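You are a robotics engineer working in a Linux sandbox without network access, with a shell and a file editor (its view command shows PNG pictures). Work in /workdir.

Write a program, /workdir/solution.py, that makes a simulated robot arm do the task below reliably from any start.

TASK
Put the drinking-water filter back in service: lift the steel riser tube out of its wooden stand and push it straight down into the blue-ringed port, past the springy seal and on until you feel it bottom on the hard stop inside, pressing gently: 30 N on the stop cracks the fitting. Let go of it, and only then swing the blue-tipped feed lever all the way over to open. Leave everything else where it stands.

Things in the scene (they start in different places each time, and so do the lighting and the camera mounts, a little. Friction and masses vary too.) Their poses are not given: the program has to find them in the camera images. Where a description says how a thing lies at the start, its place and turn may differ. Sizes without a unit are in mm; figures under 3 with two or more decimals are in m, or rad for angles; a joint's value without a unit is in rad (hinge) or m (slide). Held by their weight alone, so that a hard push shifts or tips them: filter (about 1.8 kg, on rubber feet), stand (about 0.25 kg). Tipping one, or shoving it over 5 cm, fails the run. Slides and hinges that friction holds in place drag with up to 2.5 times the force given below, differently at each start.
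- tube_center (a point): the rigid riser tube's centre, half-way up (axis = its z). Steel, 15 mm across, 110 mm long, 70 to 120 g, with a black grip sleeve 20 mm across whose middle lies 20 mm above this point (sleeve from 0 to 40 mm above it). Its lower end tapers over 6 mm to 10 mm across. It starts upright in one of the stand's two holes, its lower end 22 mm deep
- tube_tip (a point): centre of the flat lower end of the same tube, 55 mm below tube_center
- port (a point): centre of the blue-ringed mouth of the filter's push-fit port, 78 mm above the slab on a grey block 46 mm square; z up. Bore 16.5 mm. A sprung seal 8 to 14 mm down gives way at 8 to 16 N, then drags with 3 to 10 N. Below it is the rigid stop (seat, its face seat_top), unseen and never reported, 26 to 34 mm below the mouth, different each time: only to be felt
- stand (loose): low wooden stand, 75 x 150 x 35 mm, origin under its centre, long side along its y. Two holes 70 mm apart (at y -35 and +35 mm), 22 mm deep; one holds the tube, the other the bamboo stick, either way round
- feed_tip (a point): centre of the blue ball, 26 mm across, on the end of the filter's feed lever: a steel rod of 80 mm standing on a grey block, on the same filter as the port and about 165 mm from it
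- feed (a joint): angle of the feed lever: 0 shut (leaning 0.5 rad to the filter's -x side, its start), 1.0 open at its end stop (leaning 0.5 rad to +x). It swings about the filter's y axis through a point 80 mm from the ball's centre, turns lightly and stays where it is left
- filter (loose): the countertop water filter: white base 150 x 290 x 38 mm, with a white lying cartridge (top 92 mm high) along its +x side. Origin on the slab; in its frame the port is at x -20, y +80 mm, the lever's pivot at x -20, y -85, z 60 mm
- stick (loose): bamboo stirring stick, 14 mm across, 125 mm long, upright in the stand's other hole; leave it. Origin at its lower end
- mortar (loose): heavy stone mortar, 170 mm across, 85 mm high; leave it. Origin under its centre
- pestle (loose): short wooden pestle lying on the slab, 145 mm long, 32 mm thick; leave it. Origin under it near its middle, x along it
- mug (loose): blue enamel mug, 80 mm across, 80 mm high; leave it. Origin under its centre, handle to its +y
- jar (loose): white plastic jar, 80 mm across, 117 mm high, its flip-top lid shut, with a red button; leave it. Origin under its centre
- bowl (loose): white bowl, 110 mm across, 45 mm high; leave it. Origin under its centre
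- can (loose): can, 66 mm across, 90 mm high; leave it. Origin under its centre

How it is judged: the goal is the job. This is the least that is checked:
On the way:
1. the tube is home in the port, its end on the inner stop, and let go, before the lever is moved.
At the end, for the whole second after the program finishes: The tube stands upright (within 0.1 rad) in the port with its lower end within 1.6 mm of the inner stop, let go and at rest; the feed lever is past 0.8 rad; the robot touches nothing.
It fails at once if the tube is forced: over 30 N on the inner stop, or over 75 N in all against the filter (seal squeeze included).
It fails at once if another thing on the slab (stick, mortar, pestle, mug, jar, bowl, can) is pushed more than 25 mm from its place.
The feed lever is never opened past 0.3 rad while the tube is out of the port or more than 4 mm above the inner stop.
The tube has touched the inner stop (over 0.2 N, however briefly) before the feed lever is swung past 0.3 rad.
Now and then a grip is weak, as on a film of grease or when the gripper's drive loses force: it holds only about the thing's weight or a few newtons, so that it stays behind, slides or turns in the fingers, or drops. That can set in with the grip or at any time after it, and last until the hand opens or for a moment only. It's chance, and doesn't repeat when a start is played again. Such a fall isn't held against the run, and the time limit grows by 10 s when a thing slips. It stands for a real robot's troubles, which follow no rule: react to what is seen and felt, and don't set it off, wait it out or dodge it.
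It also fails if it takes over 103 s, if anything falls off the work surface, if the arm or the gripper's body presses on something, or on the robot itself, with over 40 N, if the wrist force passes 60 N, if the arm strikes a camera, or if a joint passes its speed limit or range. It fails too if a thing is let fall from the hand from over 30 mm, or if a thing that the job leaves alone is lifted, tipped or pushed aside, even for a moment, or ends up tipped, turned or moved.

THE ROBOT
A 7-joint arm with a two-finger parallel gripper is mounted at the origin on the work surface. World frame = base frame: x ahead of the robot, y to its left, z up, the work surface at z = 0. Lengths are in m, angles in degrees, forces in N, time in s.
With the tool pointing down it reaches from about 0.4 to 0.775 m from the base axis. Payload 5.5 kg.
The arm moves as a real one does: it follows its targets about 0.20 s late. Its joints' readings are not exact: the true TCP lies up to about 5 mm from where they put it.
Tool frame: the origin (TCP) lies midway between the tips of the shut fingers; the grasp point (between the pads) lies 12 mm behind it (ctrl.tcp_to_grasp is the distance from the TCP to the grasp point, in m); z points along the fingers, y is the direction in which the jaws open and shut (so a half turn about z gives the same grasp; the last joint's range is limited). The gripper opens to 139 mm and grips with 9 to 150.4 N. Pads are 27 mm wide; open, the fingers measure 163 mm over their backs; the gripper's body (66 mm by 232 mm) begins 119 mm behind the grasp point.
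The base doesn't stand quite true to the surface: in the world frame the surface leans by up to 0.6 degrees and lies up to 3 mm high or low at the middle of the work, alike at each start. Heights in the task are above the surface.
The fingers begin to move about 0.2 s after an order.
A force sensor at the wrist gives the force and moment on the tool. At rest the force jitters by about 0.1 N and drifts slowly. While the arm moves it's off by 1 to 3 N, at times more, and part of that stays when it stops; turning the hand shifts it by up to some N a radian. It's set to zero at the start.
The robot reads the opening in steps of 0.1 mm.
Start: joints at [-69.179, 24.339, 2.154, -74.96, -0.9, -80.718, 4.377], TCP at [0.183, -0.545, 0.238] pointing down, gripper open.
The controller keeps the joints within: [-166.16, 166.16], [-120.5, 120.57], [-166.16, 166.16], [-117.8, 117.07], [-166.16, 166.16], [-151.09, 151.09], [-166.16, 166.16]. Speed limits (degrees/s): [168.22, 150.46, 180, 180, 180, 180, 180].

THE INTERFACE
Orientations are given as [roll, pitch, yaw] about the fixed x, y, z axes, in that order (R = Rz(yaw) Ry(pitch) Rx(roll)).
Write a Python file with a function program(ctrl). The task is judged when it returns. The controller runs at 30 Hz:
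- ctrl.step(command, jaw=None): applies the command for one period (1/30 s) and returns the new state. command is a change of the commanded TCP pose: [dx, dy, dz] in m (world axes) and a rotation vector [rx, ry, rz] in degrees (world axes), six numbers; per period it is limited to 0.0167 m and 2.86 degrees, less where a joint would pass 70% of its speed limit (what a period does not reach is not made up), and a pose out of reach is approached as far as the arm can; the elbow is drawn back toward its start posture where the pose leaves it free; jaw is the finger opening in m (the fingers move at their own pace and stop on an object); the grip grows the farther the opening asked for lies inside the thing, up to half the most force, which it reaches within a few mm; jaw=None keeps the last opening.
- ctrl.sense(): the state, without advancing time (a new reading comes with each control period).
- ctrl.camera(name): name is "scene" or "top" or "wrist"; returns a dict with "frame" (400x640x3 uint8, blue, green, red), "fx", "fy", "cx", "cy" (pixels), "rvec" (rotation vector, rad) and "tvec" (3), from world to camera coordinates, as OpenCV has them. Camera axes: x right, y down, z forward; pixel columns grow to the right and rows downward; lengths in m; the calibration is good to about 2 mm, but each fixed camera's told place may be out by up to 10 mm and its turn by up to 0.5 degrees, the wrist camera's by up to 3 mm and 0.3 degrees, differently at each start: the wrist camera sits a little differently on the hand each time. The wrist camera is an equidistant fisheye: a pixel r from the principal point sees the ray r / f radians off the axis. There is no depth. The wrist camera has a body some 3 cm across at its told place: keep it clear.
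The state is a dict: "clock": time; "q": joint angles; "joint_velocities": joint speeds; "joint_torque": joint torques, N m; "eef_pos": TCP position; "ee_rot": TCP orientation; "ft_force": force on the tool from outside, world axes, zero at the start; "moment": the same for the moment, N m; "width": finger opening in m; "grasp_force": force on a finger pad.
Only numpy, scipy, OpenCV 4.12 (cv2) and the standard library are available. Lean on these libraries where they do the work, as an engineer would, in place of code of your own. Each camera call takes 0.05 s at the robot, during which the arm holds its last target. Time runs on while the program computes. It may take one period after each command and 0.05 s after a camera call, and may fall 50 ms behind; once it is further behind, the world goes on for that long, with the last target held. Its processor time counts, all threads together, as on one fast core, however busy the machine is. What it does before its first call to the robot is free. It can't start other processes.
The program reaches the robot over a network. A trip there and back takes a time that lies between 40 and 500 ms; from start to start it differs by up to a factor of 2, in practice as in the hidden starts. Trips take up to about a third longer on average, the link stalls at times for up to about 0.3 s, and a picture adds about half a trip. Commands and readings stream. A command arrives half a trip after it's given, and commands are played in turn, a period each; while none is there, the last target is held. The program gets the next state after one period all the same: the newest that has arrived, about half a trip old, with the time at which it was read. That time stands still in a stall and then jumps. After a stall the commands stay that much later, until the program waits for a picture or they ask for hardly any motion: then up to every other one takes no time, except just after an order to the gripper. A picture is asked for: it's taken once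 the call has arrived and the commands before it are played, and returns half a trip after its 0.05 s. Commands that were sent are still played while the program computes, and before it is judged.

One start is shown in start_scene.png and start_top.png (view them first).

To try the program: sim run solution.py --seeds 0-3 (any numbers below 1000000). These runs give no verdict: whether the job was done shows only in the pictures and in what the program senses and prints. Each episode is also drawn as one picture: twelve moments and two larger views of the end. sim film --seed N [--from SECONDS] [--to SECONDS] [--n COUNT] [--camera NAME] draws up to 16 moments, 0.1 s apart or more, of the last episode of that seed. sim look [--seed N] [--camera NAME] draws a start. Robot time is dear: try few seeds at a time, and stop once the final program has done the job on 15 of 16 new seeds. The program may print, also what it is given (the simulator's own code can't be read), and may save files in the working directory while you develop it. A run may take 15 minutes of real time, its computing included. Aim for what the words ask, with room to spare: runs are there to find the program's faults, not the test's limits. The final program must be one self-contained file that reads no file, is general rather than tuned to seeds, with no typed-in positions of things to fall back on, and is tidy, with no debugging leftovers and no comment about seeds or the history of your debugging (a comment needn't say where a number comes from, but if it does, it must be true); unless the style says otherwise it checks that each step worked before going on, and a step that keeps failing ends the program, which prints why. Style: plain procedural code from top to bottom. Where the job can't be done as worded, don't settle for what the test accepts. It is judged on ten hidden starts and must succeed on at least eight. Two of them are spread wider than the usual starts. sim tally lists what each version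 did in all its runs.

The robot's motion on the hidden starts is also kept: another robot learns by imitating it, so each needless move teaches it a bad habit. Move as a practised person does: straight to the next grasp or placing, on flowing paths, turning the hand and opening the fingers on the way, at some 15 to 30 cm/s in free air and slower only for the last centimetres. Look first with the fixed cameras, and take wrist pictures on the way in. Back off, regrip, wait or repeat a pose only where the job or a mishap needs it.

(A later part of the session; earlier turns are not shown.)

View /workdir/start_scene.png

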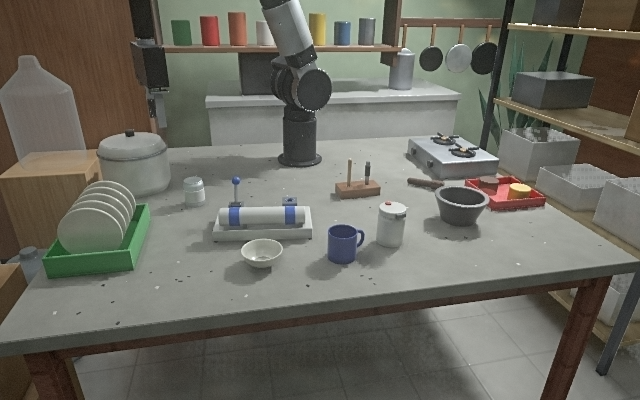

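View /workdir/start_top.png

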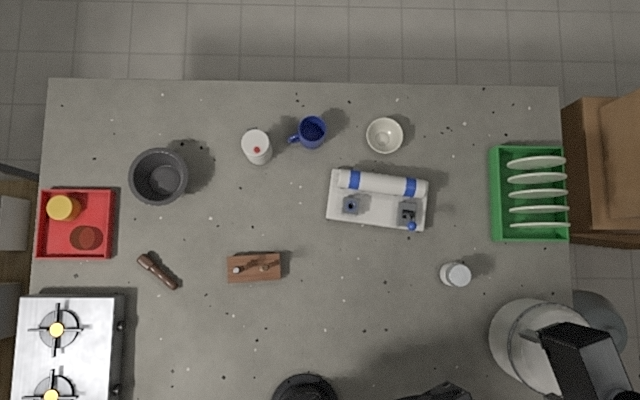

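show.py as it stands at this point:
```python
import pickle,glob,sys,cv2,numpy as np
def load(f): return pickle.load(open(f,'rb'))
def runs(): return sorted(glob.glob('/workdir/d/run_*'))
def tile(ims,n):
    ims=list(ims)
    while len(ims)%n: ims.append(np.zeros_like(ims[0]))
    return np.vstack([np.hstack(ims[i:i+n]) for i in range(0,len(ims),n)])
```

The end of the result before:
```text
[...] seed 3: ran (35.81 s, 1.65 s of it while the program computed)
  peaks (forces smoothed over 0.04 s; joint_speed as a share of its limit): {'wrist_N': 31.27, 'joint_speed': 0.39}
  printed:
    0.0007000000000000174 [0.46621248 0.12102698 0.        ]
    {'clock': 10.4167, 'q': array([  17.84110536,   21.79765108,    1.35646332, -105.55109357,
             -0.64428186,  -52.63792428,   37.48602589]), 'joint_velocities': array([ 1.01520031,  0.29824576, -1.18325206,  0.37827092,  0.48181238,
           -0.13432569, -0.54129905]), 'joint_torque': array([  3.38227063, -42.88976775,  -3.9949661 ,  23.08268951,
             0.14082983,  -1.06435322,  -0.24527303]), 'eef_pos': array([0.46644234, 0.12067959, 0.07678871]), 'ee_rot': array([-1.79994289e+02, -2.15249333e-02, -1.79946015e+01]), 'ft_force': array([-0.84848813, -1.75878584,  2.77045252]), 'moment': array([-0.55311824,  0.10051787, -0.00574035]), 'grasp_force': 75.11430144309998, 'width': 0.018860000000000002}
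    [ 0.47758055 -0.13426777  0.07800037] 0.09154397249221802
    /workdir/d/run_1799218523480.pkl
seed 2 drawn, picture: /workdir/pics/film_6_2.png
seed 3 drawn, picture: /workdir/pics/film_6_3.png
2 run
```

```bash
cd /workdir; python3 -c "import matplotlib; print(matplotlib.__version__)"; cat >> show.py <<'E'
def trace(f):
    L=load(f)['log'];c=np.cumsum([l[0] for l in L],0)+np.r_[0.18293,-0.54474,0.23823,0,0,0]
    g=lambda k:np.array([l[2][k] for l in L])
    return dict(c=c,t=g('clock'),p=g('eef_pos'),f=g('ft_force'),m=g('moment'),w=g('width'),g=g('grasp_force'),r=g('ee_rot'))
E
python3 -c "
from show import *
np.set_printoptions(precision=2,suppress=True,linewidth=150)
ims=[]
for f in runs()[-2:]:
    T=trace(f);P=load(f)['pics'];print([p['k'] for p in P])
    for k in range(P[7]['k']-15,P[10]['k']+5,7): print(k,round(T['t'][k],2),T['c'][k,2].round(5)*1000,(T['p'][k]-T['c'][k,:3])*1000,T['f'][k],T['m'][k],T['w'][k])
    ims+=[cv2.resize(p['frame'][150:290,250:390],None,fx=3.4,fy=3.4,interpolation=cv2.INTER_CUBIC) for p in P if p['name']=='wrist'][:8]
cv2.imwrite('m.png',tile(ims,4))"
```

View /workdir/m.png

```text
[0, 0, 122, 174, 199, 221, 272, 303, 303, 748, 768, 794, 794]
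288 14.55 150.97 [-22.35  -5.58  26.36] [-0.96  0.04 -0.55] [ 0.    0.04 -0.  ] 0.018860000000000002
295 14.77 149.51999999999998 [-15.53  -4.56  18.71] [-1.19  0.37 -0.52] [ 0.01  0.03 -0.  ] 0.018860000000000002
302 14.93 149.51999999999998 [-7.76 -2.8   7.6 ] [-1.17 -0.45 -1.05] [ 0.01 -0.02 -0.01] 0.018860000000000002
309 16.27 149.26 [ 0.2  -0.43  0.63] [-0.41 -0.1  -1.06] [ 0.   -0.01 -0.01] 0.018860000000000002
316 16.54 148.32 [ 0.2  -0.43  1.53] [-0.48 -0.15 -0.93] [ 0.02  0.01 -0.01] 0.018860000000000002
323 16.81 147.39 [ 0.19 -0.4   2.08] [-0.56 -0.05 -1.2 ] [ 0.01  0.01 -0.01] 0.018860000000000002
330 17.03 146.46 [ 0.05 -0.36  2.2 ] [-0.44  0.08 -0.7 ] [0.01 0.01 0.  ] 0.018860000000000002
337 17.27 145.52 [ 0.01 -0.38  2.09] [-0.25 -0.08 -1.33] [ 0.02 -0.   -0.01] 0.018860000000000002
344 17.51 144.59 [-0.01 -0.38  2.17] [-0.45 -0.   -1.19] [0.01 0.   0.  ] 0.018860000000000002
351 17.72 143.66 [ 0.01 -0.38  2.38] [-0.32  0.14 -0.73] [ 0.01  0.   -0.  ] 0.018860000000000002
358 17.98 142.72000000000003 [-0.02 -0.37  2.25] [-0.26  0.18 -0.92] [0.01 0.   0.  ] 0.018860000000000002
365 18.19 141.79 [ 0.08 -0.39  2.36] [-0.06 -0.29 -0.97] [0.02 0.   0.  ] 0.018860000000000002
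372 18.36 140.86 [-0.01 -0.38  2.63] [-0.27  0.23 -0.93] [ 0.02 -0.01 -0.  ] 0.018860000000000002
379 18.68 139.92 [ 0.02 -0.4   2.28] [-0.36  0.07 -1.03] [0.01 0.01 0.  ] 0.018860000000000002
386 18.91 138.99 [ 0.03 -0.36  2.29] [-0.08  0.15 -0.96] [ 0.01 -0.01 -0.01] 0.018860000000000002
393 19.13 138.06 [ 0.07 -0.37  2.35] [-0.29  0.11 -1.19] [ 0.02 -0.    0.01] 0.018860000000000002
400 19.37 137.12 [ 0.   -0.39  2.31] [-0.45 -0.08 -0.85] [ 0.01  0.   -0.  ] 0.018860000000000002
407 19.61 136.19 [ 0.05 -0.38  2.27] [-0.45 -0.01 -0.84] [ 0.02  0.01 -0.  ] 0.018860000000000002
414 19.83 135.26 [ 0.01 -0.4   2.31] [-0.11 -0.31 -0.96] [ 0.02 -0.   -0.01] 0.018860000000000002
421 20.07 134.32 [-0.01 -0.42  2.32] [-0.34  0.21 -1.03] [ 0.02 -0.01 -0.02] 0.018860000000000002
428 20.29 133.39000000000001 [ 0.03 -0.38  2.35] [-0.58  0.12 -1.16] [ 0.02 -0.01 -0.01] 0.018860000000000002
435 20.54 132.46 [ 0.05 -0.4   2.29] [-0.23  0.02 -0.84] [ 0.02 -0.01  0.  ] 0.018860000000000002
442 20.77 131.52 [-0.04 -0.45  2.31] [-0.83 -0.09 -1.22] [ 0.02  0.   -0.  ] 0.018860000000000002
449 20.95 130.59 [-0.01 -0.47  2.52] [-0.19  0.02 -0.82] [ 0.02 -0.01 -0.01] 0.018860000000000002
456 21.21 129.66 [ 0.03 -0.51  2.44] [-0.09  0.04 -1.08] [0.02 0.01 0.  ] 0.018860000000000002
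463 21.43 128.72 [-0.   -0.53  2.45] [-0.49  0.25 -0.98] [ 0.01 -0.01 -0.  ] 0.018860000000000002
470 21.71 127.78999999999999 [ 0.04 -0.44  2.3 ] [-0.32  0.1  -0.84] [0.03 0.01 0.  ] 0.018860000000000002
477 21.93 126.86 [ 0.02 -0.39  2.31] [-0.49  0.02 -0.58] [-0.    0.01  0.01] 0.018860000000000002
484 22.17 125.92 [ 0.05 -0.41  2.33] [-0.22  0.03 -0.86] [ 0.09 -0.04 -0.01] 0.018860000000000002
491 22.38 124.99000000000001 [ 0.16 -0.3   2.48] [-0.52  0.79  1.45] [ 0.19 -0.03  0.  ] 0.018860000000000002
498 22.64 124.06 [ 0.24 -0.36  2.54] [-0.73  1.19  7.8 ] [ 0.38  0.15 -0.01] 0.018860000000000002
505 22.88 123.11999999999999 [ 0.38 -0.39  2.78] [-1.31  1.59 11.24] [ 0.5   0.32 -0.01] 0.018860000000000002
512 23.11 122.52000000000001 [ 0.4  -0.35  2.44] [-0.97  1.33  6.99] [ 0.41  0.2  -0.  ] 0.018860000000000002
519 23.29 122.06 [ 0.46 -0.4   2.2 ] [-1.26  1.44 12.22] [ 0.43  0.35 -0.01] 0.018860000000000002
526 23.57 121.59 [ 0.51 -0.47  1.78] [-1.08  1.38 12.39] [ 0.38  0.32 -0.03] 0.018860000000000002
533 23.8 121.12 [ 0.54 -0.45  1.72] [-1.1   1.16 10.53] [ 0.29  0.3  -0.02] 0.018860000000000002
540 24.01 120.66 [ 0.53 -0.45  1.71] [-0.82  0.99 10.25] [0.26 0.24 0.  ] 0.018860000000000002
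547 24.28 120.19000000000001 [ 0.52 -0.44  1.61] [-1.13  1.   10.17] [ 0.25  0.23 -0.01] 0.018860000000000002
554 24.48 119.72 [ 0.53 -0.42  1.67] [-1.21  0.89 11.  ] [ 0.27  0.24 -0.01] 0.018860000000000002
561 24.73 119.26 [ 0.49 -0.4   1.61] [-1.01  0.5   8.43] [ 0.18  0.22 -0.01] 0.018860000000000002
568 24.94 118.79 [ 0.51 -0.36  1.65] [-1.03  0.71  9.14] [ 0.21  0.22 -0.01] 0.018860000000000002
575 25.21 118.32 [ 0.5  -0.35  1.56] [-1.17  0.65  9.91] [ 0.21  0.23 -0.01] 0.018860000000000002
582 25.41 117.86 [ 0.55 -0.35  1.77] [-1.16  0.78  8.8 ] [ 0.15  0.26 -0.01] 0.018860000000000002
589 25.63 117.39 [ 0.53 -0.34  1.7 ] [-1.15  0.62 10.74] [ 0.21  0.29 -0.02] 0.018860000000000002
596 25.91 116.92 [ 0.54 -0.35  1.6 ] [-0.95  0.41  9.79] [ 0.15  0.23 -0.02] 0.018860000000000002
603 26.14 116.46 [ 0.56 -0.36  1.62] [-1.21  0.52  8.37] [ 0.1   0.27 -0.01] 0.018860000000000002
610 26.37 115.99 [ 0.58 -0.34  1.58] [-1.22  0.53 10.45] [ 0.16  0.29 -0.01] 0.018860000000000002
617 26.61 115.52 [ 0.57 -0.32  1.58] [-1.09  0.18  7.98] [ 0.07  0.25 -0.01] 0.018860000000000002
624 26.84 115.06 [ 0.56 -0.3   1.55] [-1.14  0.34  8.97] [ 0.08  0.27 -0.01] 0.018860000000000002
631 27.02 114.59 [ 0.55 -0.31  1.65] [-1.3   0.2   8.96] [ 0.07  0.29 -0.01] 0.018860000000000002
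638 27.26 114.12 [ 0.53 -0.28  1.62] [-1.39  0.33  9.84] [ 0.09  0.29 -0.01] 0.018860000000000002
645 27.48 113.66 [ 0.56 -0.31  1.71] [-1.51  0.45 11.21] [ 0.11  0.35 -0.  ] 0.018860000000000002
652 27.73 113.19 [ 0.55 -0.34  1.63] [-1.05  0.19  9.57] [ 0.12  0.25 -0.01] 0.018860000000000002
659 27.98 112.72 [ 0.5  -0.37  1.58] [-1.1   0.26  9.62] [ 0.14  0.26 -0.  ] 0.018860000000000002
666 28.21 112.26 [ 0.56 -0.34  1.61] [-1.25  0.31  9.55] [ 0.15  0.3  -0.  ] 0.018860000000000002
673 28.47 111.79 [ 0.55 -0.38  1.52] [-1.16  0.5   9.4 ] [ 0.19  0.27 -0.  ] 0.018860000000000002
680 28.68 111.32000000000001 [ 0.54 -0.39  1.55] [-1.08  0.44  8.27] [ 0.14  0.24 -0.01] 0.018860000000000002
687 28.88 110.86 [ 0.59 -0.4   1.69] [-0.98  0.61  8.84] [ 0.18  0.25 -0.01] 0.018860000000000002
694 29.17 110.39 [ 0.58 -0.43  1.6 ] [-1.24  0.71 10.38] [ 0.25  0.33 -0.01] 0.018860000000000002
701 29.4 109.92 [ 0.54 -0.42  1.52] [-1.07  0.83  9.96] [0.23 0.22 0.  ] 0.018860000000000002
708 29.62 109.46000000000001 [ 0.53 -0.43  1.55] [-1.1   0.8   9.05] [0.19 0.23 0.01] 0.018860000000000002
715 29.86 108.99000000000001 [ 0.56 -0.44  1.6 ] [-1.15  0.82 10.66] [ 0.27  0.27 -0.01] 0.018860000000000002
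722 30.08 108.52000000000001 [ 0.57 -0.5   1.63] [-1.35  1.43 13.37] [ 0.4   0.34 -0.01] 0.018860000000000002
729 30.32 108.19 [ 0.69 -0.59  1.86] [-2.5   2.04 20.17] [ 0.73  0.7  -0.  ] 0.018860000000000002
736 30.58 108.19 [ 0.87 -0.68  1.75] [-3.37  3.1  27.57] [ 1.11  1.03 -0.02] 0.018860000000000002
743 30.77 108.19 [ 1.02 -0.71  1.72] [-3.78  3.4  30.34] [ 1.19  1.16 -0.02] 0.018860000000000002
750 31.49 108.19 [ 0.97 -0.76  1.69] [-3.8   3.86 30.82] [1.27 1.16 0.  ] 0.018860000000000002
757 31.72 108.19 [ 1.   -0.74  1.69] [-3.61  3.84 30.81] [ 1.27  1.16 -0.01] 0.018860000000000002
764 31.97 108.19 [ 0.19 -0.54  0.32] [-0.65 -0.07 -0.46] [ 0.02  0.03 -0.01] 0.04232
771 32.74 112.77 [-0.21 -0.31 -4.62] [-0.36 -0.01 -0.25] [ 0.01 -0.01 -0.  ] 0.050025
[0, 0, 145, 197, 222, 244, 307, 338, 338, 791, 811, 837, 837]
323 15.42 150.98 [-16.73   8.02  27.02] [-0.47  0.55 -0.51] [0.03 0.07 0.01] 0.018860000000000002
330 15.67 149.53 [-10.59   4.17  16.88] [ 0.48  1.1  -0.68] [ 0.01  0.02 -0.01] 0.018860000000000002
337 15.9 149.53 [-3.37 -0.59  2.55] [ 0.8   0.83 -1.31] [-0.02 -0.05 -0.01] 0.018860000000000002
344 17.06 149.26 [-0.19 -1.53  0.62] [ 0.11  0.28 -0.93] [ 0.01 -0.01  0.  ] 0.018860000000000002
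351 17.26 148.32999999999998 [-0.26 -1.53  1.48] [ 0.06  0.41 -0.9 ] [ 0.01 -0.01 -0.  ] 0.018860000000000002
358 17.52 147.39 [-0.15 -1.6   2.31] [-0.09  0.4  -1.  ] [ 0.01 -0.   -0.01] 0.018860000000000002
365 17.71 146.46 [-0.21 -1.58  2.54] [ 0.13 -0.03 -1.09] [ 0.01 -0.   -0.  ] 0.018860000000000002
372 17.93 145.53 [-0.25 -1.62  2.58] [-0.1   0.22 -0.88] [ 0.   -0.01 -0.01] 0.018860000000000002
379 18.23 144.59 [-0.2  -1.57  2.41] [ 0.25  0.27 -0.83] [ 0.01  0.   -0.01] 0.018860000000000002
386 18.38 143.66 [-0.25 -1.64  2.72] [ 0.13  0.36 -0.71] [-0.01 -0.   -0.  ] 0.018860000000000002
393 18.68 142.73 [-0.24 -1.6   2.41] [ 0.03  0.27 -0.76] [0.01 0.   0.  ] 0.018860000000000002
400 18.92 141.79 [-0.18 -1.56  2.46] [ 0.01  0.5  -0.76] [0.01 0.01 0.01] 0.018860000000000002
407 19.12 140.86 [-0.19 -1.55  2.61] [ 0.13  0.33 -0.7 ] [ 0.   -0.01  0.01] 0.018860000000000002
414 19.34 139.93 [-0.19 -1.6   2.9 ] [-0.01  0.39 -0.83] [-0.02  0.   -0.  ] 0.018860000000000002
421 19.62 138.99 [-0.09 -1.55  3.05] [-0.18  0.26 -0.96] [ 0.01  0.01 -0.02] 0.018860000000000002
428 19.82 138.06 [-0.07 -1.63  3.36] [ 0.04  0.34 -0.86] [-0.01 -0.01  0.  ] 0.018860000000000002
435 20.08 137.13 [-0.04 -1.58  3.32] [-0.08  0.44 -0.83] [ 0.   -0.01  0.  ] 0.018860000000000002
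442 20.32 136.19 [-0.22 -1.6   2.82] [ 0.04  0.35 -0.8 ] [ 0.01  0.   -0.01] 0.018860000000000002
449 20.56 135.26 [-0.19 -1.57  2.78] [ 0.08  0.4  -0.86] [0. 0. 0.] 0.018860000000000002
456 20.79 134.33 [-0.19 -1.58  2.75] [ 0.    0.67 -0.95] [ 0.   -0.01 -0.  ] 0.018860000000000002
463 21.02 133.39000000000001 [-0.17 -1.57  2.76] [ 0.09  0.75 -0.64] [ 0.02 -0.01 -0.  ] 0.018860000000000002
470 21.24 132.46 [-0.2  -1.44  2.8 ] [-0.13  1.07 -0.83] [ 0.13 -0.03 -0.01] 0.018860000000000002
477 21.44 131.53 [-0.17 -1.48  2.96] [ 0.12  0.78 -0.96] [ 0.19 -0.06  0.01] 0.018860000000000002
484 21.71 130.59 [-0.21 -1.49  2.82] [ 0.19  1.08 -0.45] [ 0.27 -0.09 -0.01] 0.018860000000000002
491 21.94 129.66 [-0.16 -1.48  2.81] [ 0.36  1.   -0.47] [ 0.33 -0.1   0.  ] 0.018860000000000002
498 22.18 128.73000000000002 [-0.17 -1.49  2.78] [ 0.39  1.51 -0.33] [ 0.4  -0.13 -0.  ] 0.018860000000000002
505 22.4 127.78999999999999 [-0.16 -1.52  2.87] [ 0.46  1.47 -0.23] [ 0.45 -0.14  0.  ] 0.018860000000000002
512 22.62 126.86 [-0.2  -1.51  2.92] [ 0.58  1.47 -0.14] [ 0.5  -0.16  0.  ] 0.018860000000000002
519 22.87 125.92999999999999 [-0.17 -1.5   2.93] [0.31 2.05 1.41] [ 0.61 -0.12  0.01] 0.018860000000000002
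526 23.1 124.99000000000001 [-0.05 -1.49  3.04] [0.15 2.56 4.56] [ 0.76 -0.07  0.01] 0.018860000000000002
533 23.29 124.06 [ 0.03 -1.4   3.29] [0.1  3.03 6.28] [ 0.96 -0.08  0.01] 0.018860000000000002
540 23.57 123.13000000000001 [ 0.2  -1.38  3.38] [-0.4   3.24 11.44] [1.05 0.13 0.01] 0.018975000000000002
547 23.82 122.53 [ 0.26 -1.38  3.1 ] [-0.6   3.29 11.88] [1.06 0.14 0.01] 0.018975000000000002
554 24.01 122.06 [ 0.23 -1.39  2.71] [-0.64  3.43 11.97] [1.1  0.15 0.01] 0.018975000000000002
561 24.24 121.59 [ 0.27 -1.51  2.44] [-0.6   3.32 12.12] [1.02 0.2  0.02] 0.018975000000000002
568 24.52 121.13 [ 0.23 -1.52  1.92] [-0.35  2.91 10.1 ] [0.96 0.09 0.  ] 0.018975000000000002
575 24.72 120.66 [ 0.22 -1.49  1.97] [-0.49  3.03 11.63] [0.96 0.14 0.01] 0.018975000000000002
582 24.94 120.19000000000001 [ 0.17 -1.48  1.97] [-0.19  3.27  8.43] [0.94 0.07 0.  ] 0.018975000000000002
589 25.22 119.73 [ 0.16 -1.52  1.87] [-0.25  3.1   9.35] [0.94 0.05 0.04] 0.018860000000000002
596 25.44 119.26 [ 0.18 -1.49  1.87] [-0.21  3.09  9.55] [0.94 0.05 0.  ] 0.018860000000000002
603 25.68 118.79 [ 0.1  -1.48  1.76] [-0.18  3.03  8.99] [0.96 0.05 0.02] 0.018860000000000002
610 25.9 118.33 [ 0.13 -1.5   1.79] [-0.12  2.88  9.18] [0.93 0.03 0.01] 0.018860000000000002
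617 26.13 117.86 [ 0.15 -1.49  1.86] [-0.26  3.24  9.58] [0.97 0.05 0.01] 0.018860000000000002
624 26.37 117.39 [ 0.16 -1.48  1.96] [-0.2   3.12  8.77] [0.99 0.03 0.  ] 0.018860000000000002
631 26.6 116.93 [ 0.21 -1.51  1.9 ] [-0.26  3.21  9.99] [1.   0.06 0.02] 0.018860000000000002
638 26.86 116.46 [ 0.19 -1.47  1.96] [-0.54  3.13 10.7 ] [1.04 0.09 0.01] 0.018860000000000002
645 27.06 115.99 [ 0.15 -1.53  1.87] [-0.38  3.41  9.54] [1.04 0.08 0.  ] 0.018860000000000002
652 27.32 115.52999999999999 [ 0.16 -1.44  1.8 ] [-0.34  3.31 10.18] [1.02 0.08 0.01] 0.018860000000000002
659 27.57 115.06 [ 0.16 -1.47  1.77] [-0.53  3.04 10.68] [1.02 0.11 0.  ] 0.018860000000000002
666 27.78 114.59 [ 0.2  -1.44  1.85] [-0.45  3.27 10.73] [1.02 0.11 0.02] 0.018860000000000002
673 28.01 114.13 [ 0.25 -1.46  1.91] [-0.4   3.29 10.94] [1.01 0.13 0.01] 0.018860000000000002
680 28.24 113.66 [ 0.18 -1.45  1.87] [0.11 3.24 8.61] [1.01 0.02 0.01] 0.018860000000000002
687 28.45 113.19 [ 0.18 -1.44  1.88] [-0.09  3.42  8.47] [0.99 0.03 0.02] 0.018860000000000002
694 28.71 112.72999999999999 [ 0.19 -1.41  1.81] [0.05 3.05 8.53] [ 1.    0.06 -0.  ] 0.018860000000000002
701 28.9 112.26 [ 0.2  -1.44  1.91] [-0.56  3.38 11.  ] [1.04 0.13 0.  ] 0.018860000000000002
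708 29.18 111.79 [ 0.21 -1.39  1.82] [-0.16  3.24  7.87] [1.   0.04 0.02] 0.018860000000000002
715 29.42 111.33 [ 0.22 -1.44  1.71] [0.04 3.29 8.95] [1.02 0.05 0.  ] 0.018860000000000002
722 29.63 110.86 [ 0.21 -1.41  1.84] [-0.19  3.23  8.86] [1.03 0.03 0.02] 0.018860000000000002
729 29.87 110.39 [ 0.2  -1.4   1.79] [-0.47  3.27  9.74] [1.05 0.06 0.02] 0.018860000000000002
736 30.12 109.93 [ 0.2  -1.43  1.74] [-0.42  3.23  8.64] [1.04 0.08 0.02] 0.018860000000000002
743 30.32 109.46000000000001 [ 0.2  -1.37  1.79] [-0.03  3.31  8.93] [1.03 0.05 0.01] 0.018860000000000002
750 30.58 108.99000000000001 [ 0.25 -1.38  1.8 ] [-0.36  3.31  9.56] [1.08 0.1  0.02] 0.018860000000000002
757 30.63 108.53 [ 0.24 -1.39  2.15] [-0.83  3.49 10.21] [1.06 0.13 0.02] 0.018860000000000002
764 31.06 108.06 [ 0.33 -1.38  2.15] [-1.17  3.42 14.02] [1.05 0.35 0.01] 0.018860000000000002
771 31.28 107.66000000000001 [ 0.49 -1.42  2.51] [-2.12  3.38 19.17] [1.02 0.64 0.03] 0.018860000000000002
778 31.51 107.66000000000001 [ 0.72 -1.38  2.41] [-3.47  3.47 26.73] [0.99 1.09 0.02] 0.018860000000000002
785 31.76 107.66000000000001 [ 0.85 -1.47  2.28] [-4.03  3.79 30.87] [1.11 1.28 0.02] 0.018860000000000002
792 32.44 107.66000000000001 [ 0.89 -1.4   2.27] [-4.21  3.79 30.68] [1.06 1.32 0.02] 0.018860000000000002
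799 32.67 107.66000000000001 [ 0.88 -1.45  2.26] [-4.25  3.68 30.59] [1.06 1.31 0.03] 0.018860000000000002
806 32.88 107.66000000000001 [ 0.89 -1.45  2.26] [-4.28  3.56 30.44] [1.07 1.32 0.03] 0.018860000000000002
813 33.6 109.75999999999999 [-0.7  -2.09 -2.28] [-0.15  0.41  0.14] [ 0.01 -0.01  0.01] 0.050025
Traceback (most recent call last):
  File "<string>", line 1, in <module>
    import matplotlib; print(matplotlib.__version__)
    ^^^^^^^^^^^^^^^^^
ModuleNotFoundError: No module named 'matplotlib'
```

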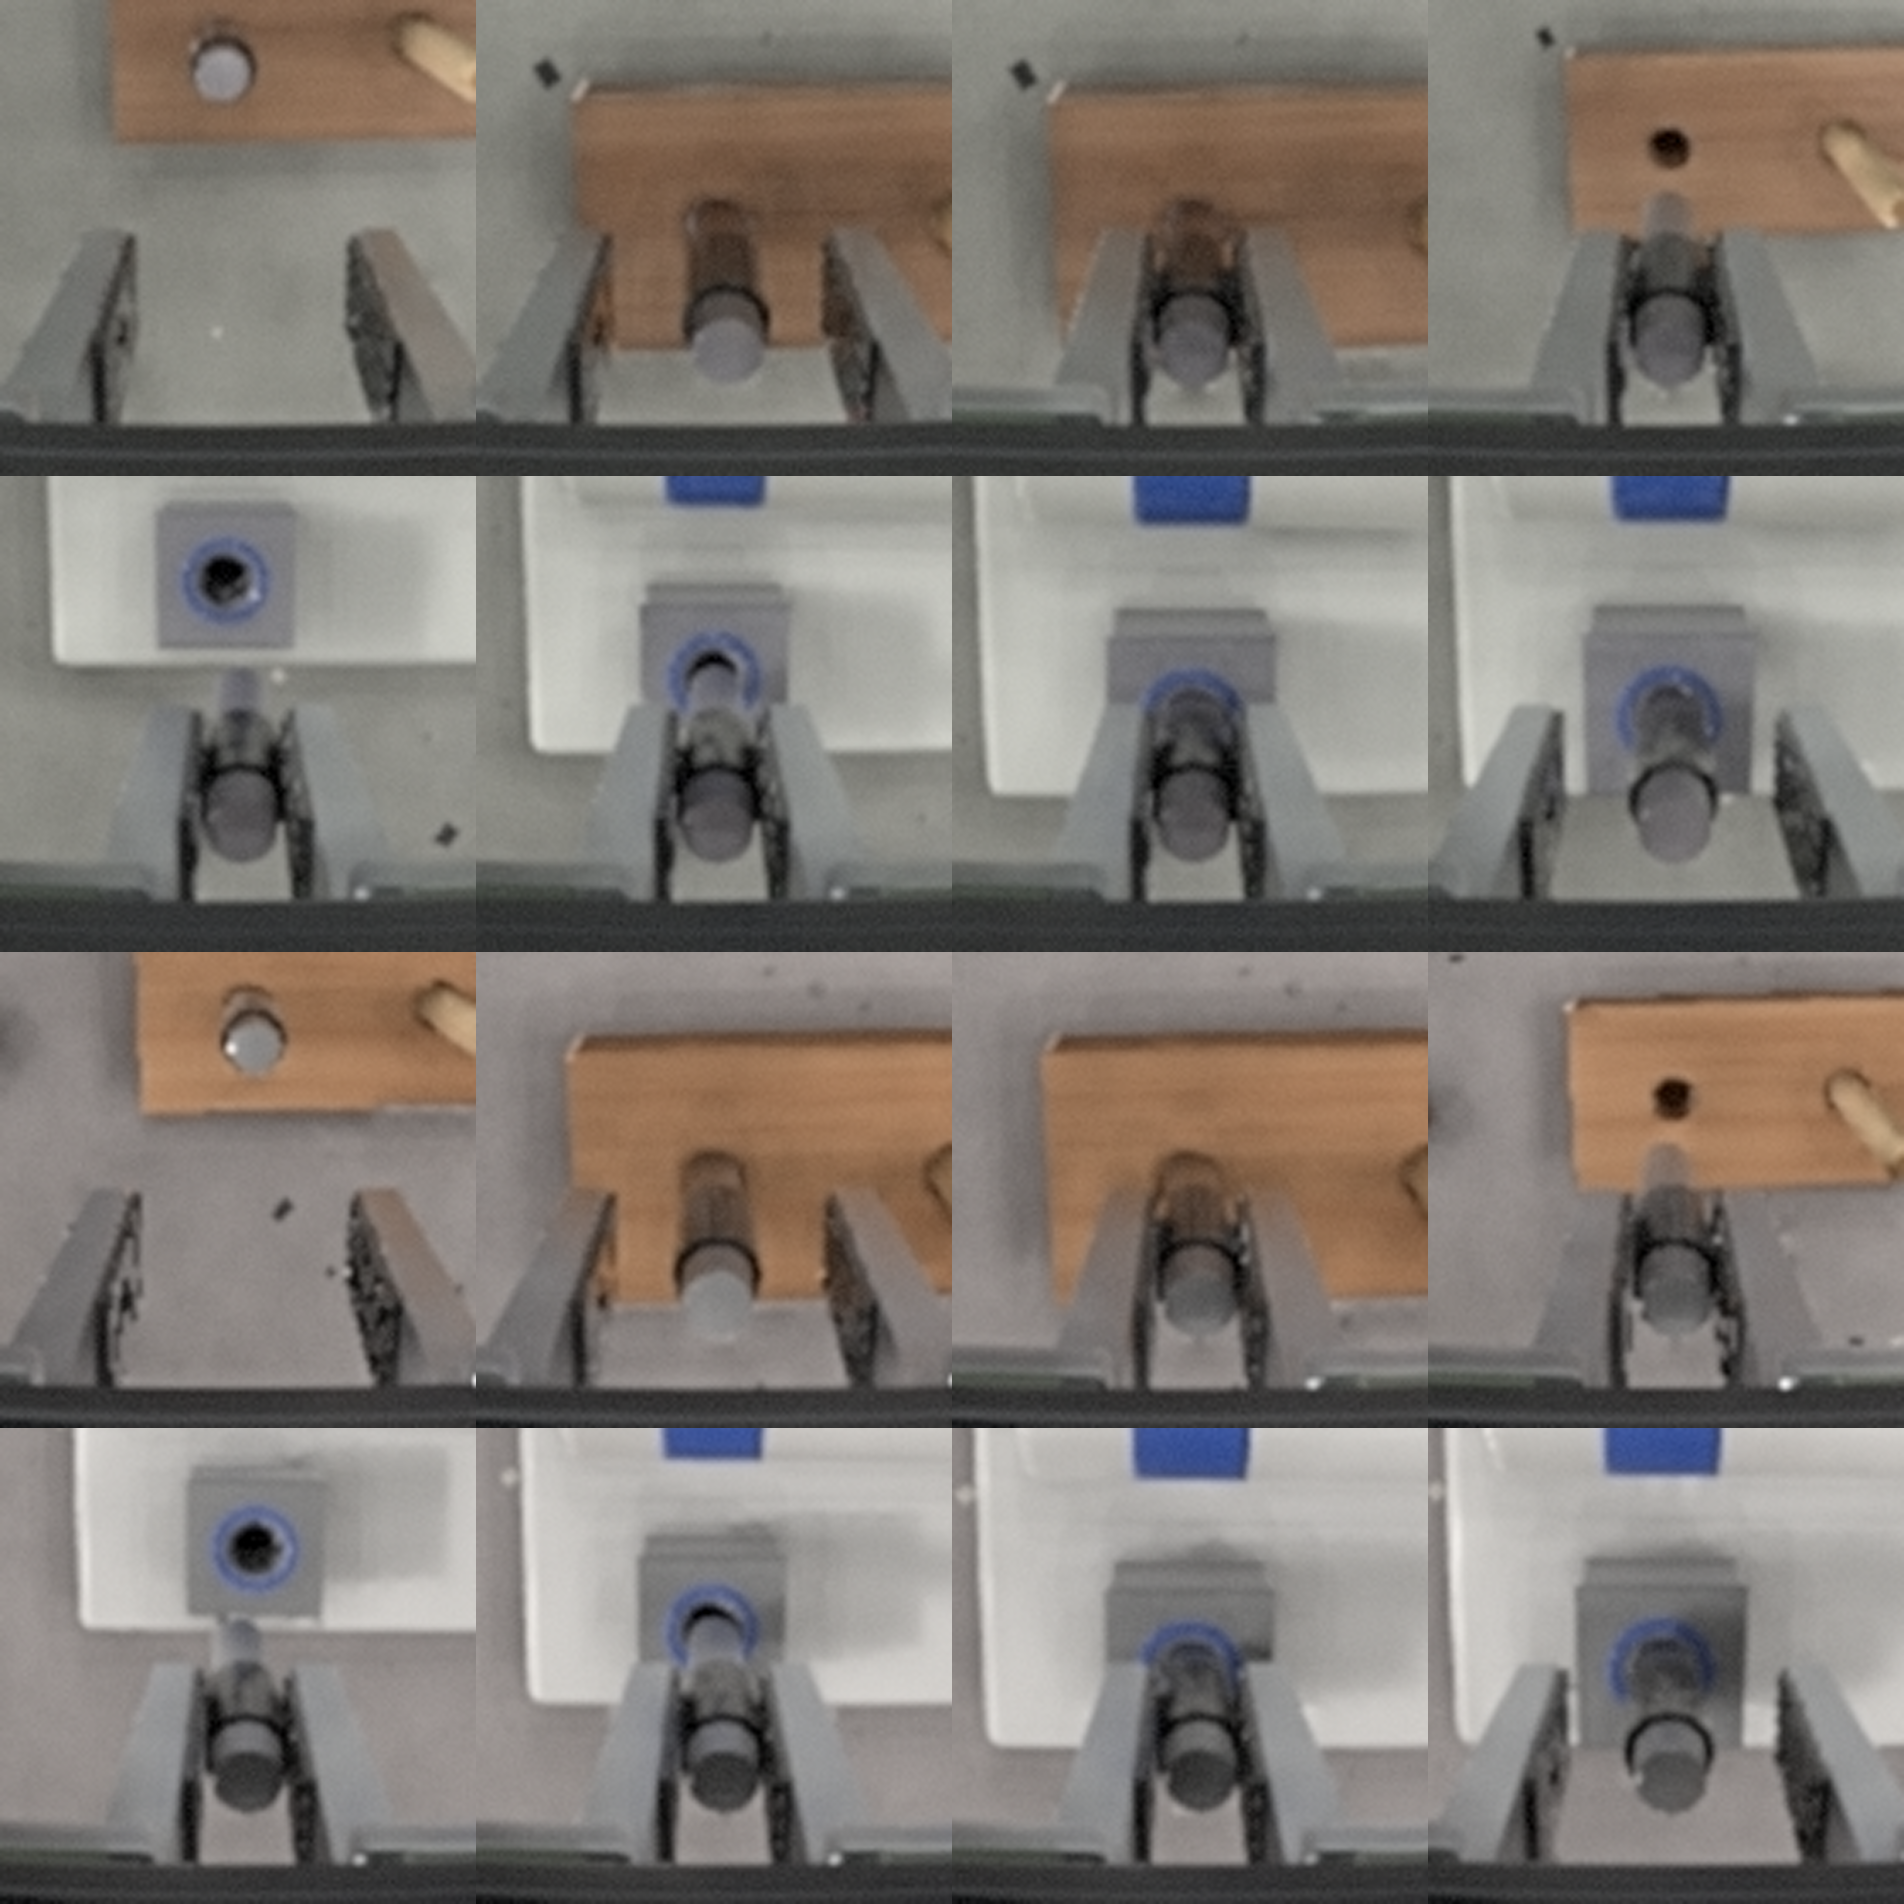

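```bash
cd /workdir; python3 -c "
from show import *
from scipy.optimize import least_squares
np.set_printoptions(precision=2,suppress=True,linewidth=170)
for f in runs()[-2:]:
    T=trace(f);L=load(f)['log'];P=load(f)['pics'];print([p['k'] for p in P])
    for k in list(range(0,360,8)): print(k,round(T['t'][k],2),T['c'][k,:3]*1000,(T['p'][k]-T['c'][k,:3])*1000,L[k][2]['q'],T['w'][k].round(4),T['f'][k])
    for p in P[2:]: print(p['k'],(p['state']['eef_pos']-T['c'][p['k']-1,:3])*1000,p['state']['clock'])
Q=[];X=[]
for f in runs():
    for l in load(f)['log'][::5]: Q.append(np.radians(l[2]['q']));X.append(l[2]['eef_pos'])
Q=np.array(Q);X=np.array(X);r=np.hypot(X[:,0],X[:,1])
a=Q[:,1];b=Q[:,1]-Q[:,3];A=np.c_[np.sin(a),np.cos(a),np.sin(b),np.cos(b),1+0*a]
np.set_printoptions(precision=4)
for y in (r,X[:,2]): c=np.linalg.lstsq(A,y)[0];print(c,np.abs(A@c-y).max())
"
```

```text
[0, 0, 122, 174, 199, 221, 272, 303, 303, 748, 768, 794, 794]
0 1.98 [ 182.93 -544.74  238.23] [ 0.04 -0.02  0.  ] [-69.18  24.34   2.16 -75.    -0.89 -80.72   4.38] 0.1387 [-0.1  -0.02 -0.07]
8 2.23 [ 184.03 -541.65  237.92] [-1.07 -3.11  0.28] [-69.18  24.34   2.16 -75.    -0.89 -80.72   4.38] 0.1387 [-0.1  -0.   -0.04]
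16 2.51 [ 189.53 -526.21  236.35] [ -6.59 -18.5    2.04] [-69.18  24.31   2.16 -75.01  -0.89 -80.72   4.38] 0.1184 [-0.06 -0.39 -0.02]
24 2.77 [ 201.49 -492.64  232.96] [-16.86 -46.68   4.65] [-68.77  23.79   2.1  -75.93  -0.88 -80.34   4.31] 0.0534 [-0.19 -0.93 -0.35]
32 3.0 [ 220.4  -439.57  227.59] [-31.12 -87.33   8.87] [-67.75  22.56   1.91 -77.95  -0.76 -79.52   4.16] 0.05 [-0.63 -0.87 -0.55]
40 3.28 [ 245.5  -369.09  220.45] [ -43.74 -123.48   12.67] [-64.89  19.36   1.58 -83.13  -0.55 -77.54   4.01] 0.05 [ 1.06 -1.03 -0.39]
48 3.57 [ 275.13 -285.94  212.04] [ -53.25 -150.54   15.69] [-59.88  14.43   1.45 -90.72  -0.39 -74.86   4.45] 0.05 [-2.14  0.18  1.03]
56 3.84 [ 306.99 -196.5   202.99] [ -58.92 -167.19   17.78] [-52.84   8.62   2.22 -99.1   -0.36 -72.25   6.59] 0.05 [ 0.55 -0.73  0.07]
64 4.08 [ 338.52 -107.98  194.03] [ -63.93 -183.28   19.63] [ -45.38    3.68    4.2  -105.85   -0.26  -70.39   10.27] 0.05 [-0.56 -1.   -0.5 ]
72 4.38 [367.21 -27.45 185.88] [ -56.46 -164.27   17.98] [ -34.3    -1.1     8.41 -112.42    0.19  -68.5    17.46] 0.05 [ 0.34 -0.58 -0.39]
80 4.63 [390.89  39.03 179.15] [ -49.9  -146.17   16.16] [ -23.61   -2.41   12.02 -115.1     0.5   -67.06   24.84] 0.05 [-1.96  0.94 -0.42]
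88 4.91 [408.09  87.31 174.26] [ -39.27 -111.88   12.81] [ -13.69   -1.29   15.91 -115.33    0.36  -65.72   32.16] 0.05 [-0.72  2.75 -1.63]
96 5.18 [418.34 116.06 171.35] [-26.47 -73.94   8.67] [  -6.08    1.56   18.76 -113.59   -0.58  -64.83   37.7 ] 0.05 [-0.76 -0.67  0.2 ]
104 5.45 [422.47 127.68 170.18] [-14.7  -38.98   4.89] [  -0.41    4.47   19.67 -111.25   -1.66  -64.48   41.03] 0.05 [0.45 0.39 0.47]
112 5.69 [423.01 129.17 170.02] [ -5.7  -14.48   2.22] [   3.34    6.55   19.22 -109.34   -2.37  -64.44   42.52] 0.05 [-0.6   0.93  0.52]
120 5.95 [423.01 129.17 170.02] [-0.75 -3.02  0.53] [   6.16    7.87   17.59 -108.03   -2.61  -64.44   42.95] 0.05 [-0.16  0.38 -0.14]
128 7.07 [432.07 127.46 163.73] [-8.95  1.24  6.66] [  10.43    8.93   13.1  -106.73   -2.24  -64.57   42.35] 0.05 [-0.44 -0.02 -0.08]
136 7.32 [459.95 122.19 144.37] [-36.3    6.17  25.71] [  10.78    9.1    12.63 -106.56   -2.2   -64.58   42.22] 0.05 [-0.99  0.08  0.14]
144 7.61 [466.2  121.01 139.55] [-26.22   4.84  18.29] [  11.37   11.86   11.   -105.1    -2.46  -63.36   41.25] 0.05 [-0.58 -0.12 -0.06]
152 7.88 [466.2  121.01 111.1 ] [-6.6   0.82 32.83] [  11.38   14.91    9.77 -103.38   -2.79  -62.06   40.17] 0.05 [ 0.17 -0.89  0.5 ]
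160 8.1 [466.2  121.01  78.  ] [-0.34 -0.99 61.31] [  12.03   15.93    8.6  -102.78   -2.74  -61.49   39.63] 0.05 [-0.88 -0.35  0.17]
168 8.38 [466.2  121.01  76.52] [ 1.14  0.05 35.47] [  13.42   18.02    6.96 -104.55   -2.57  -57.4    39.4 ] 0.05 [-1.07 -0.8   1.92]
176 9.11 [466.2  121.01  76.52] [-0.14 -0.42  0.49] [  15.87   21.17    3.9  -106.31   -1.78  -52.57   38.59] 0.05 [-0.22  0.28 -0.3 ]
184 9.39 [466.2  121.01  76.52] [ 0.04 -0.46  0.34] [  15.93   21.23    3.79 -106.26   -1.73  -52.57   38.53] 0.05 [-0.51  0.04 -0.26]
192 9.72 [466.2  121.01  76.52] [ 0.24 -0.41  0.3 ] [  16.43   21.38    3.16 -106.07   -1.46  -52.56   38.27] 0.0189 [-1.39 -0.67  1.16]
200 10.48 [466.2  121.01  77.46] [ 0.19 -0.36 -0.69] [  17.88   21.81    1.31 -105.54   -0.62  -52.64   37.46] 0.0189 [-0.77 -1.75  2.58]
208 10.73 [466.2  121.01 136.11] [  0.16  -0.32 -59.3 ] [  17.92   21.82    1.25 -105.52   -0.58  -52.65   37.43] 0.0189 [-0.24 -1.47  1.32]
216 10.99 [466.2  121.01 213.58] [  -1.82   -0.7  -130.27] [  18.13   21.49    0.99 -104.83   -0.41  -54.05   37.3 ] 0.0189 [ 0.59 -0.22 -4.3 ]
224 11.78 [466.09 118.92 219.69] [-0.27  2.02 -1.21] [ 18.26  13.99   0.82 -92.77  -0.19 -73.35  37.08] 0.0189 [-0.73 -0.09 -1.35]
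232 12.06 [464.13  80.93 213.58] [ 1.9  39.83  6.22] [ 18.26  13.91   0.79 -92.66  -0.19 -73.47  37.06] 0.0189 [-0.37  0.15 -1.16]
240 12.25 [459.77  -3.53 199.98] [  6.   120.01  19.79] [ 18.1   13.85   0.39 -92.77  -0.07 -73.43  35.94] 0.0189 [-0.81  1.64  0.5 ]
248 12.58 [455.23 -91.35 185.85] [  8.32 149.28  24.67] [ 13.32  13.2   -2.1  -95.19   0.53 -71.61  23.88] 0.0189 [-0.6   1.79 -2.17]
256 12.86 [ 452.92 -136.09  178.65] [  7.08 106.18  19.62] [  4.91  13.51  -4.95 -96.92   1.22 -69.44   6.11] 0.0189 [-1.3  -2.53 -2.11]
264 13.12 [ 452.72 -140.    178.02] [ 2.39 47.2   9.15] [ -1.88  14.91  -6.35 -97.     1.77 -68.15  -7.11] 0.0189 [-0.89 -1.   -1.4 ]
272 14.03 [ 452.74 -139.99  178.  ] [0.14 0.15 0.35] [ -7.54  16.53  -6.61 -96.3    2.08 -67.28 -16.8 ] 0.0189 [-0.69  0.17 -0.96]
280 14.27 [ 461.86 -137.9   167.54] [-9.08 -2.4  10.78] [ -7.57  16.54  -6.6  -96.3    2.04 -67.28 -16.8 ] 0.0189 [-0.65  0.29 -1.09]
288 14.55 [ 476.3  -134.58  150.97] [-22.35  -5.58  26.36] [ -7.61  16.65  -6.5  -96.29   2.02 -67.13 -16.78] 0.0189 [-0.96  0.04 -0.55]
296 14.8 [ 477.57 -134.29  149.52] [-13.79  -4.25  16.33] [ -7.61  18.13  -6.   -96.1    2.02 -65.85 -16.23] 0.0189 [-0.29 -0.74 -0.94]
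304 16.18 [ 477.57 -134.29  149.52] [ 0.18 -0.35  0.32] [ -7.56  20.18  -5.21 -95.74   2.   -64.15 -15.43] 0.0189 [-0.29 -0.18 -1.16]
312 16.36 [ 477.57 -134.29  148.86] [ 0.18 -0.42  0.98] [ -7.56  20.19  -5.21 -95.74   2.   -64.15 -15.43] 0.0189 [-0.45 -0.15 -0.98]
320 16.69 [ 477.57 -134.29  147.79] [ 0.25 -0.39  1.92] [ -7.6   20.19  -5.15 -95.76   1.97 -64.14 -15.41] 0.0189 [-0.5  -0.25 -0.98]
328 16.96 [ 477.57 -134.29  146.72] [ 0.12 -0.42  2.3 ] [ -7.65  20.19  -5.09 -95.87   1.95 -64.01 -15.39] 0.0189 [-0.44  0.04 -0.79]
336 17.23 [ 477.57 -134.29  145.66] [ 0.03 -0.38  2.11] [ -7.7   20.25  -5.02 -95.98   1.93 -63.86 -15.38] 0.0189 [-0.27 -0.15 -1.13]
344 17.51 [ 477.57 -134.29  144.59] [-0.01 -0.38  2.17] [ -7.74  20.29  -4.96 -96.09   1.92 -63.72 -15.36] 0.0189 [-0.45 -0.   -1.19]
352 17.75 [ 477.57 -134.29  143.52] [ 0.04 -0.39  2.37] [ -7.78  20.32  -4.92 -96.17   1.9  -63.58 -15.35] 0.0189 [-0.23 -0.11 -0.96]
122 [ 0.05 -0.35  0.2 ] 6.5417
174 [-0.2  -0.52  0.67] 9.05
199 [ 0.24 -0.33  0.26] 10.4167
221 [ 0.56  0.23 -3.4 ] 11.625
272 [0.19 0.31 0.51] 13.8833
303 [0.4  0.22 0.56] 15.6417
303 [ 0.22 -0.31  0.33] 16.1083
748 [ 1.   -0.76  1.7 ] 31.3917
768 [-0.19 -0.32 -0.07] 32.5667
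794 [-0.34 -0.17 -0.95] 33.9333
794 [-0.04 -0.4   0.17] 34.3833
[0, 0, 145, 197, 222, 244, 307, 338, 338, 791, 811, 837, 837]
0 1.84 [ 182.93 -544.74  238.23] [ 0.02 -0.01  0.01] [-69.18  24.34   2.16 -75.    -0.89 -80.72   4.38] 0.1387 [-0.04  0.07 -0.02]
8 2.09 [ 183.44 -542.49  238.05] [-0.5  -2.28  0.21] [-69.18  24.34   2.16 -75.    -0.89 -80.72   4.38] 0.1387 [-0.06 -0.07  0.07]
16 2.34 [ 186.03 -530.93  237.11] [ -3.07 -13.86   1.22] [-69.18  24.33   2.16 -75.    -0.89 -80.72   4.38] 0.1288 [-0.03  0.02 -0.03]
24 2.62 [ 191.84 -504.99  235.01] [ -8.44 -36.36   2.95] [-68.96  23.97   2.11 -75.61  -0.89 -80.48   4.33] 0.0557 [-0.28 -0.23 -0.01]
32 2.91 [ 201.39 -462.38  231.56] [-14.2  -63.25   5.2 ] [-67.82  22.36   1.78 -78.21  -0.7  -79.46   4.09] 0.05 [-0.89  0.18 -0.67]
40 3.18 [ 214.66 -403.17  226.77] [-20.62 -92.99   7.89] [-65.61  19.42   1.3  -82.82  -0.45 -77.77   3.83] 0.05 [ 0.14 -1.12  0.28]
48 3.44 [ 231.21 -329.35  220.8 ] [ -26.94 -121.89   10.21] [-62.03  15.15   0.84 -89.28  -0.24 -75.59   3.83] 0.05 [-0.5   0.13  1.22]
56 3.71 [ 250.27 -244.36  213.92] [ -32.77 -148.07   12.92] [-56.92   9.71   0.74 -96.88  -0.15 -73.37   4.89] 0.05 [-0.2  -1.83  0.59]
64 3.94 [ 270.82 -152.68  206.49] [ -38.92 -175.91   14.99] [ -50.99    4.23    1.54 -104.05   -0.11  -71.71    7.35] 0.05 [1.86 0.77 0.72]
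72 4.23 [291.73 -59.37 198.94] [ -38.03 -176.41   15.51] [ -41.33   -2.97    4.3  -112.52    0.28  -70.33   13.33] 0.05 [-0.13  0.23 -0.02]
80 4.5 [311.85  30.38 191.68] [ -36.87 -175.85   16.23] [ -22.44   -6.71    1.15 -116.88    0.19  -69.49   23.13] 0.05 [-2.49  1.62  2.89]
88 4.73 [330.07 111.66 185.1 ] [ -36.42 -174.35   15.9 ] [   1.26   -6.43   -5.75 -117.54   -0.53  -68.54   34.22] 0.05 [ 2.12 -0.91  2.43]
96 5.02 [345.47 180.34 179.54] [ -32.47 -149.52   13.36] [  15.7    -4.52   -3.12 -117.31   -0.26  -67.01   44.6 ] 0.05 [-0.77  0.61 -1.44]
104 5.31 [357.38 233.47 175.24] [ -29.42 -135.18   12.59] [  21.26   -1.72    1.63 -115.61   -0.01  -65.88   50.37] 0.05 [-0.48  0.67 -2.84]
112 5.58 [365.5  269.72 172.31] [ -22.9  -102.68    9.61] [  26.28    2.61    5.51 -112.14   -0.27  -65.13   54.7 ] 0.05 [-1.33  2.4   0.64]
120 5.85 [370.02 289.85 170.68] [-13.99 -65.22   5.74] [  30.3     7.18    7.85 -107.86   -1.08  -65.     57.48] 0.05 [-0.61 -0.41  0.17]
128 6.08 [371.65 297.16 170.08] [ -7.74 -37.7    3.23] [  32.83   10.16    8.67 -104.72   -1.68  -65.2    58.66] 0.05 [-1.27  0.4   0.41]
136 6.38 [371.81 297.85 170.03] [ -2.89 -12.21   1.29] [  35.09   12.52    8.68 -102.02   -2.03  -65.59   59.19] 0.05 [-0.11  1.45 -0.37]
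144 6.63 [371.81 297.85 170.03] [-0.4  -3.86  0.67] [  36.48   13.53    7.84 -100.81   -2.05  -65.78   59.21] 0.05 [-0.46  0.17 -0.19]
152 7.72 [381.84 293.9  161.48] [-10.2    2.32   8.98] [ 38.62  14.23   5.41 -99.96  -1.46 -65.87  58.56] 0.05 [-0.03  0.28 -0.02]
160 7.98 [403.78 285.27 142.77] [-31.88  10.54  27.3 ] [ 38.77  14.33   5.16 -99.89  -1.4  -65.87  58.42] 0.05 [-0.45  0.68  0.46]
168 8.27 [406.99 284.   138.55] [-21.75   7.52  19.99] [ 38.29  16.03   4.01 -99.51  -1.22 -64.49  56.62] 0.05 [-0.73  0.83 -0.22]
176 8.52 [406.99 284.   105.45] [-4.25 -1.09 36.65] [ 37.08  18.36   2.96 -99.02  -1.04 -62.86  54.54] 0.05 [ 1.35 -0.37 -0.6 ]
184 8.78 [406.99 284.    77.  ] [ 1.34 -0.83 60.23] [ 37.28  18.92   2.21 -99.07  -0.82 -61.76  53.92] 0.05 [0.24 0.08 1.5 ]
192 9.07 [406.99 284.    76.53] [ 0.06 -1.17 23.8 ] [  38.04   21.53    1.3  -101.65   -0.55  -56.8    53.63] 0.05 [ 0.49 -0.56 -0.64]
200 9.82 [406.99 284.    76.53] [-0.66 -1.85  0.24] [  39.12   23.5    -0.11 -102.98    0.05  -53.56   53.06] 0.05 [-0.16  0.33 -0.14]
208 10.03 [406.99 284.    76.53] [-0.34 -1.73  0.34] [  39.12   23.51   -0.13 -102.94    0.07  -53.56   53.05] 0.05 [-0.12  0.44  0.28]
216 10.32 [406.99 284.    76.53] [-0.16 -1.59  0.36] [  39.31   23.58   -0.39 -102.85    0.19  -53.56   52.93] 0.019 [-0.32  0.78 -0.8 ]
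224 11.17 [406.99 284.    79.46] [-0.03 -1.32 -2.56] [  40.12   23.85   -1.44 -102.54    0.72  -53.59   52.45] 0.0189 [0.2  0.5  1.08]
232 11.43 [406.99 284.   148.28] [ -0.17  -1.52 -71.37] [  40.12   23.85   -1.46 -102.54    0.74  -53.61   52.44] 0.0189 [0.39 0.85 0.99]
240 11.63 [406.99 284.   217.09] [  -1.2    -2.23 -138.33] [  40.19   23.79   -1.54 -102.29    0.78  -54.15   52.41] 0.0189 [ 0.38  1.29 -3.62]
248 12.43 [408.23 281.86 219.72] [-2.02  0.65 -1.28] [ 40.    16.04  -1.23 -90.15   0.38 -73.89  52.76] 0.0189 [-0.02  0.32 -0.82]
256 12.72 [423.79 254.94 215.89] [-17.28  27.34   3.68] [ 39.95  16.01  -1.2  -90.02   0.35 -74.06  52.78] 0.0189 [ 0.38  0.1  -0.78]
264 12.96 [459.96 192.35 206.97] [-50.4   84.96  13.08] [ 39.53  15.98  -1.48 -90.01   0.39 -74.06  51.95] 0.0189 [-0.43  0.45 -0.69]
272 13.24 [507.14 110.72 195.34] [-76.   131.17  20.87] [ 35.87  16.27  -2.99 -90.32   0.87 -73.28  46.77] 0.0189 [ 0.    2.19 -1.09]
280 13.53 [549.13  38.07 184.98] [-75.4  129.58  20.37] [ 27.52  18.24  -5.1  -89.52   1.67 -72.25  36.4 ] 0.0189 [ 0.13  2.11 -0.99]
288 13.8 [572.72  -2.76 179.17] [-52.9   90.03  14.61] [ 17.87  21.86  -6.03 -86.32   2.31 -71.92  26.09] 0.0189 [-0.12 -1.61 -0.61]
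296 14.02 [577.33 -10.74 178.03] [-25.77  41.54   7.46] [ 11.1   25.06  -5.89 -82.86   2.49 -72.12  19.81] 0.0189 [ 0.23 -1.79 -1.25]
304 14.3 [577.33 -10.74 178.03] [-5.58  5.76  1.59] [  6.5   27.43  -5.07 -80.     2.43 -72.66  16.1 ] 0.0189 [ 1.11  0.09 -1.59]
312 15.06 [579.87 -12.23 173.9 ] [-2.61  0.11  4.25] [  4.88  27.85  -3.78 -79.39   1.85 -72.84  15.54] 0.0189 [-0.19  0.34 -0.84]
320 15.33 [591.2  -18.9  155.51] [-14.13   6.6   22.71] [  4.83  27.81  -3.72 -79.43   1.81 -72.84  15.57] 0.0189 [-0.26  0.71 -0.53]
328 15.6 [594.88 -21.07 149.53] [-12.89   5.85  21.98] [  4.19  28.42  -3.24 -79.45   1.63 -72.08  15.44] 0.0189 [-1.06 -0.07  0.19]
336 15.87 [594.88 -21.07 149.53] [-4.13 -0.22  3.7 ] [  3.17  30.32  -2.64 -79.18   1.4  -70.71  15.05] 0.0189 [ 0.03  0.43 -1.08]
344 17.06 [594.88 -21.07 149.26] [-0.19 -1.53  0.62] [  2.53  30.56  -1.85 -79.22   1.   -70.23  15.16] 0.0189 [ 0.11  0.28 -0.93]
352 17.29 [594.88 -21.07 148.19] [-0.26 -1.57  1.64] [  2.51  30.55  -1.82 -79.24   0.98 -70.23  15.18] 0.0189 [ 0.05  0.42 -0.92]
145 [-0.2  -1.6   0.37] 7.2083
197 [-0.21 -1.58  1.04] 9.6167
222 [ 0.01 -1.32  0.33] 11.0417
244 [ 0.12 -0.53 -4.15] 12.275
307 [ 0.21 -0.98  0.4 ] 14.8667
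338 [ 0.23 -1.43  0.22] 16.4083
338 [-0.14 -1.55  0.39] 16.7583
791 [ 0.86 -1.45  2.27] 32.375
811 [-0.75 -2.26 -0.21] 33.5083
837 [-0.49 -1.39 -0.79] 34.8583
837 [-0.27 -1.57  0.3 ] 35.3833
[ 0.3953 -0.1087  0.4267 -0.0044  0.0865] 0.036663376767657685
[ 0.0076  0.4918  0.0373  0.3639 -0.1903] 0.008655192820736457
```

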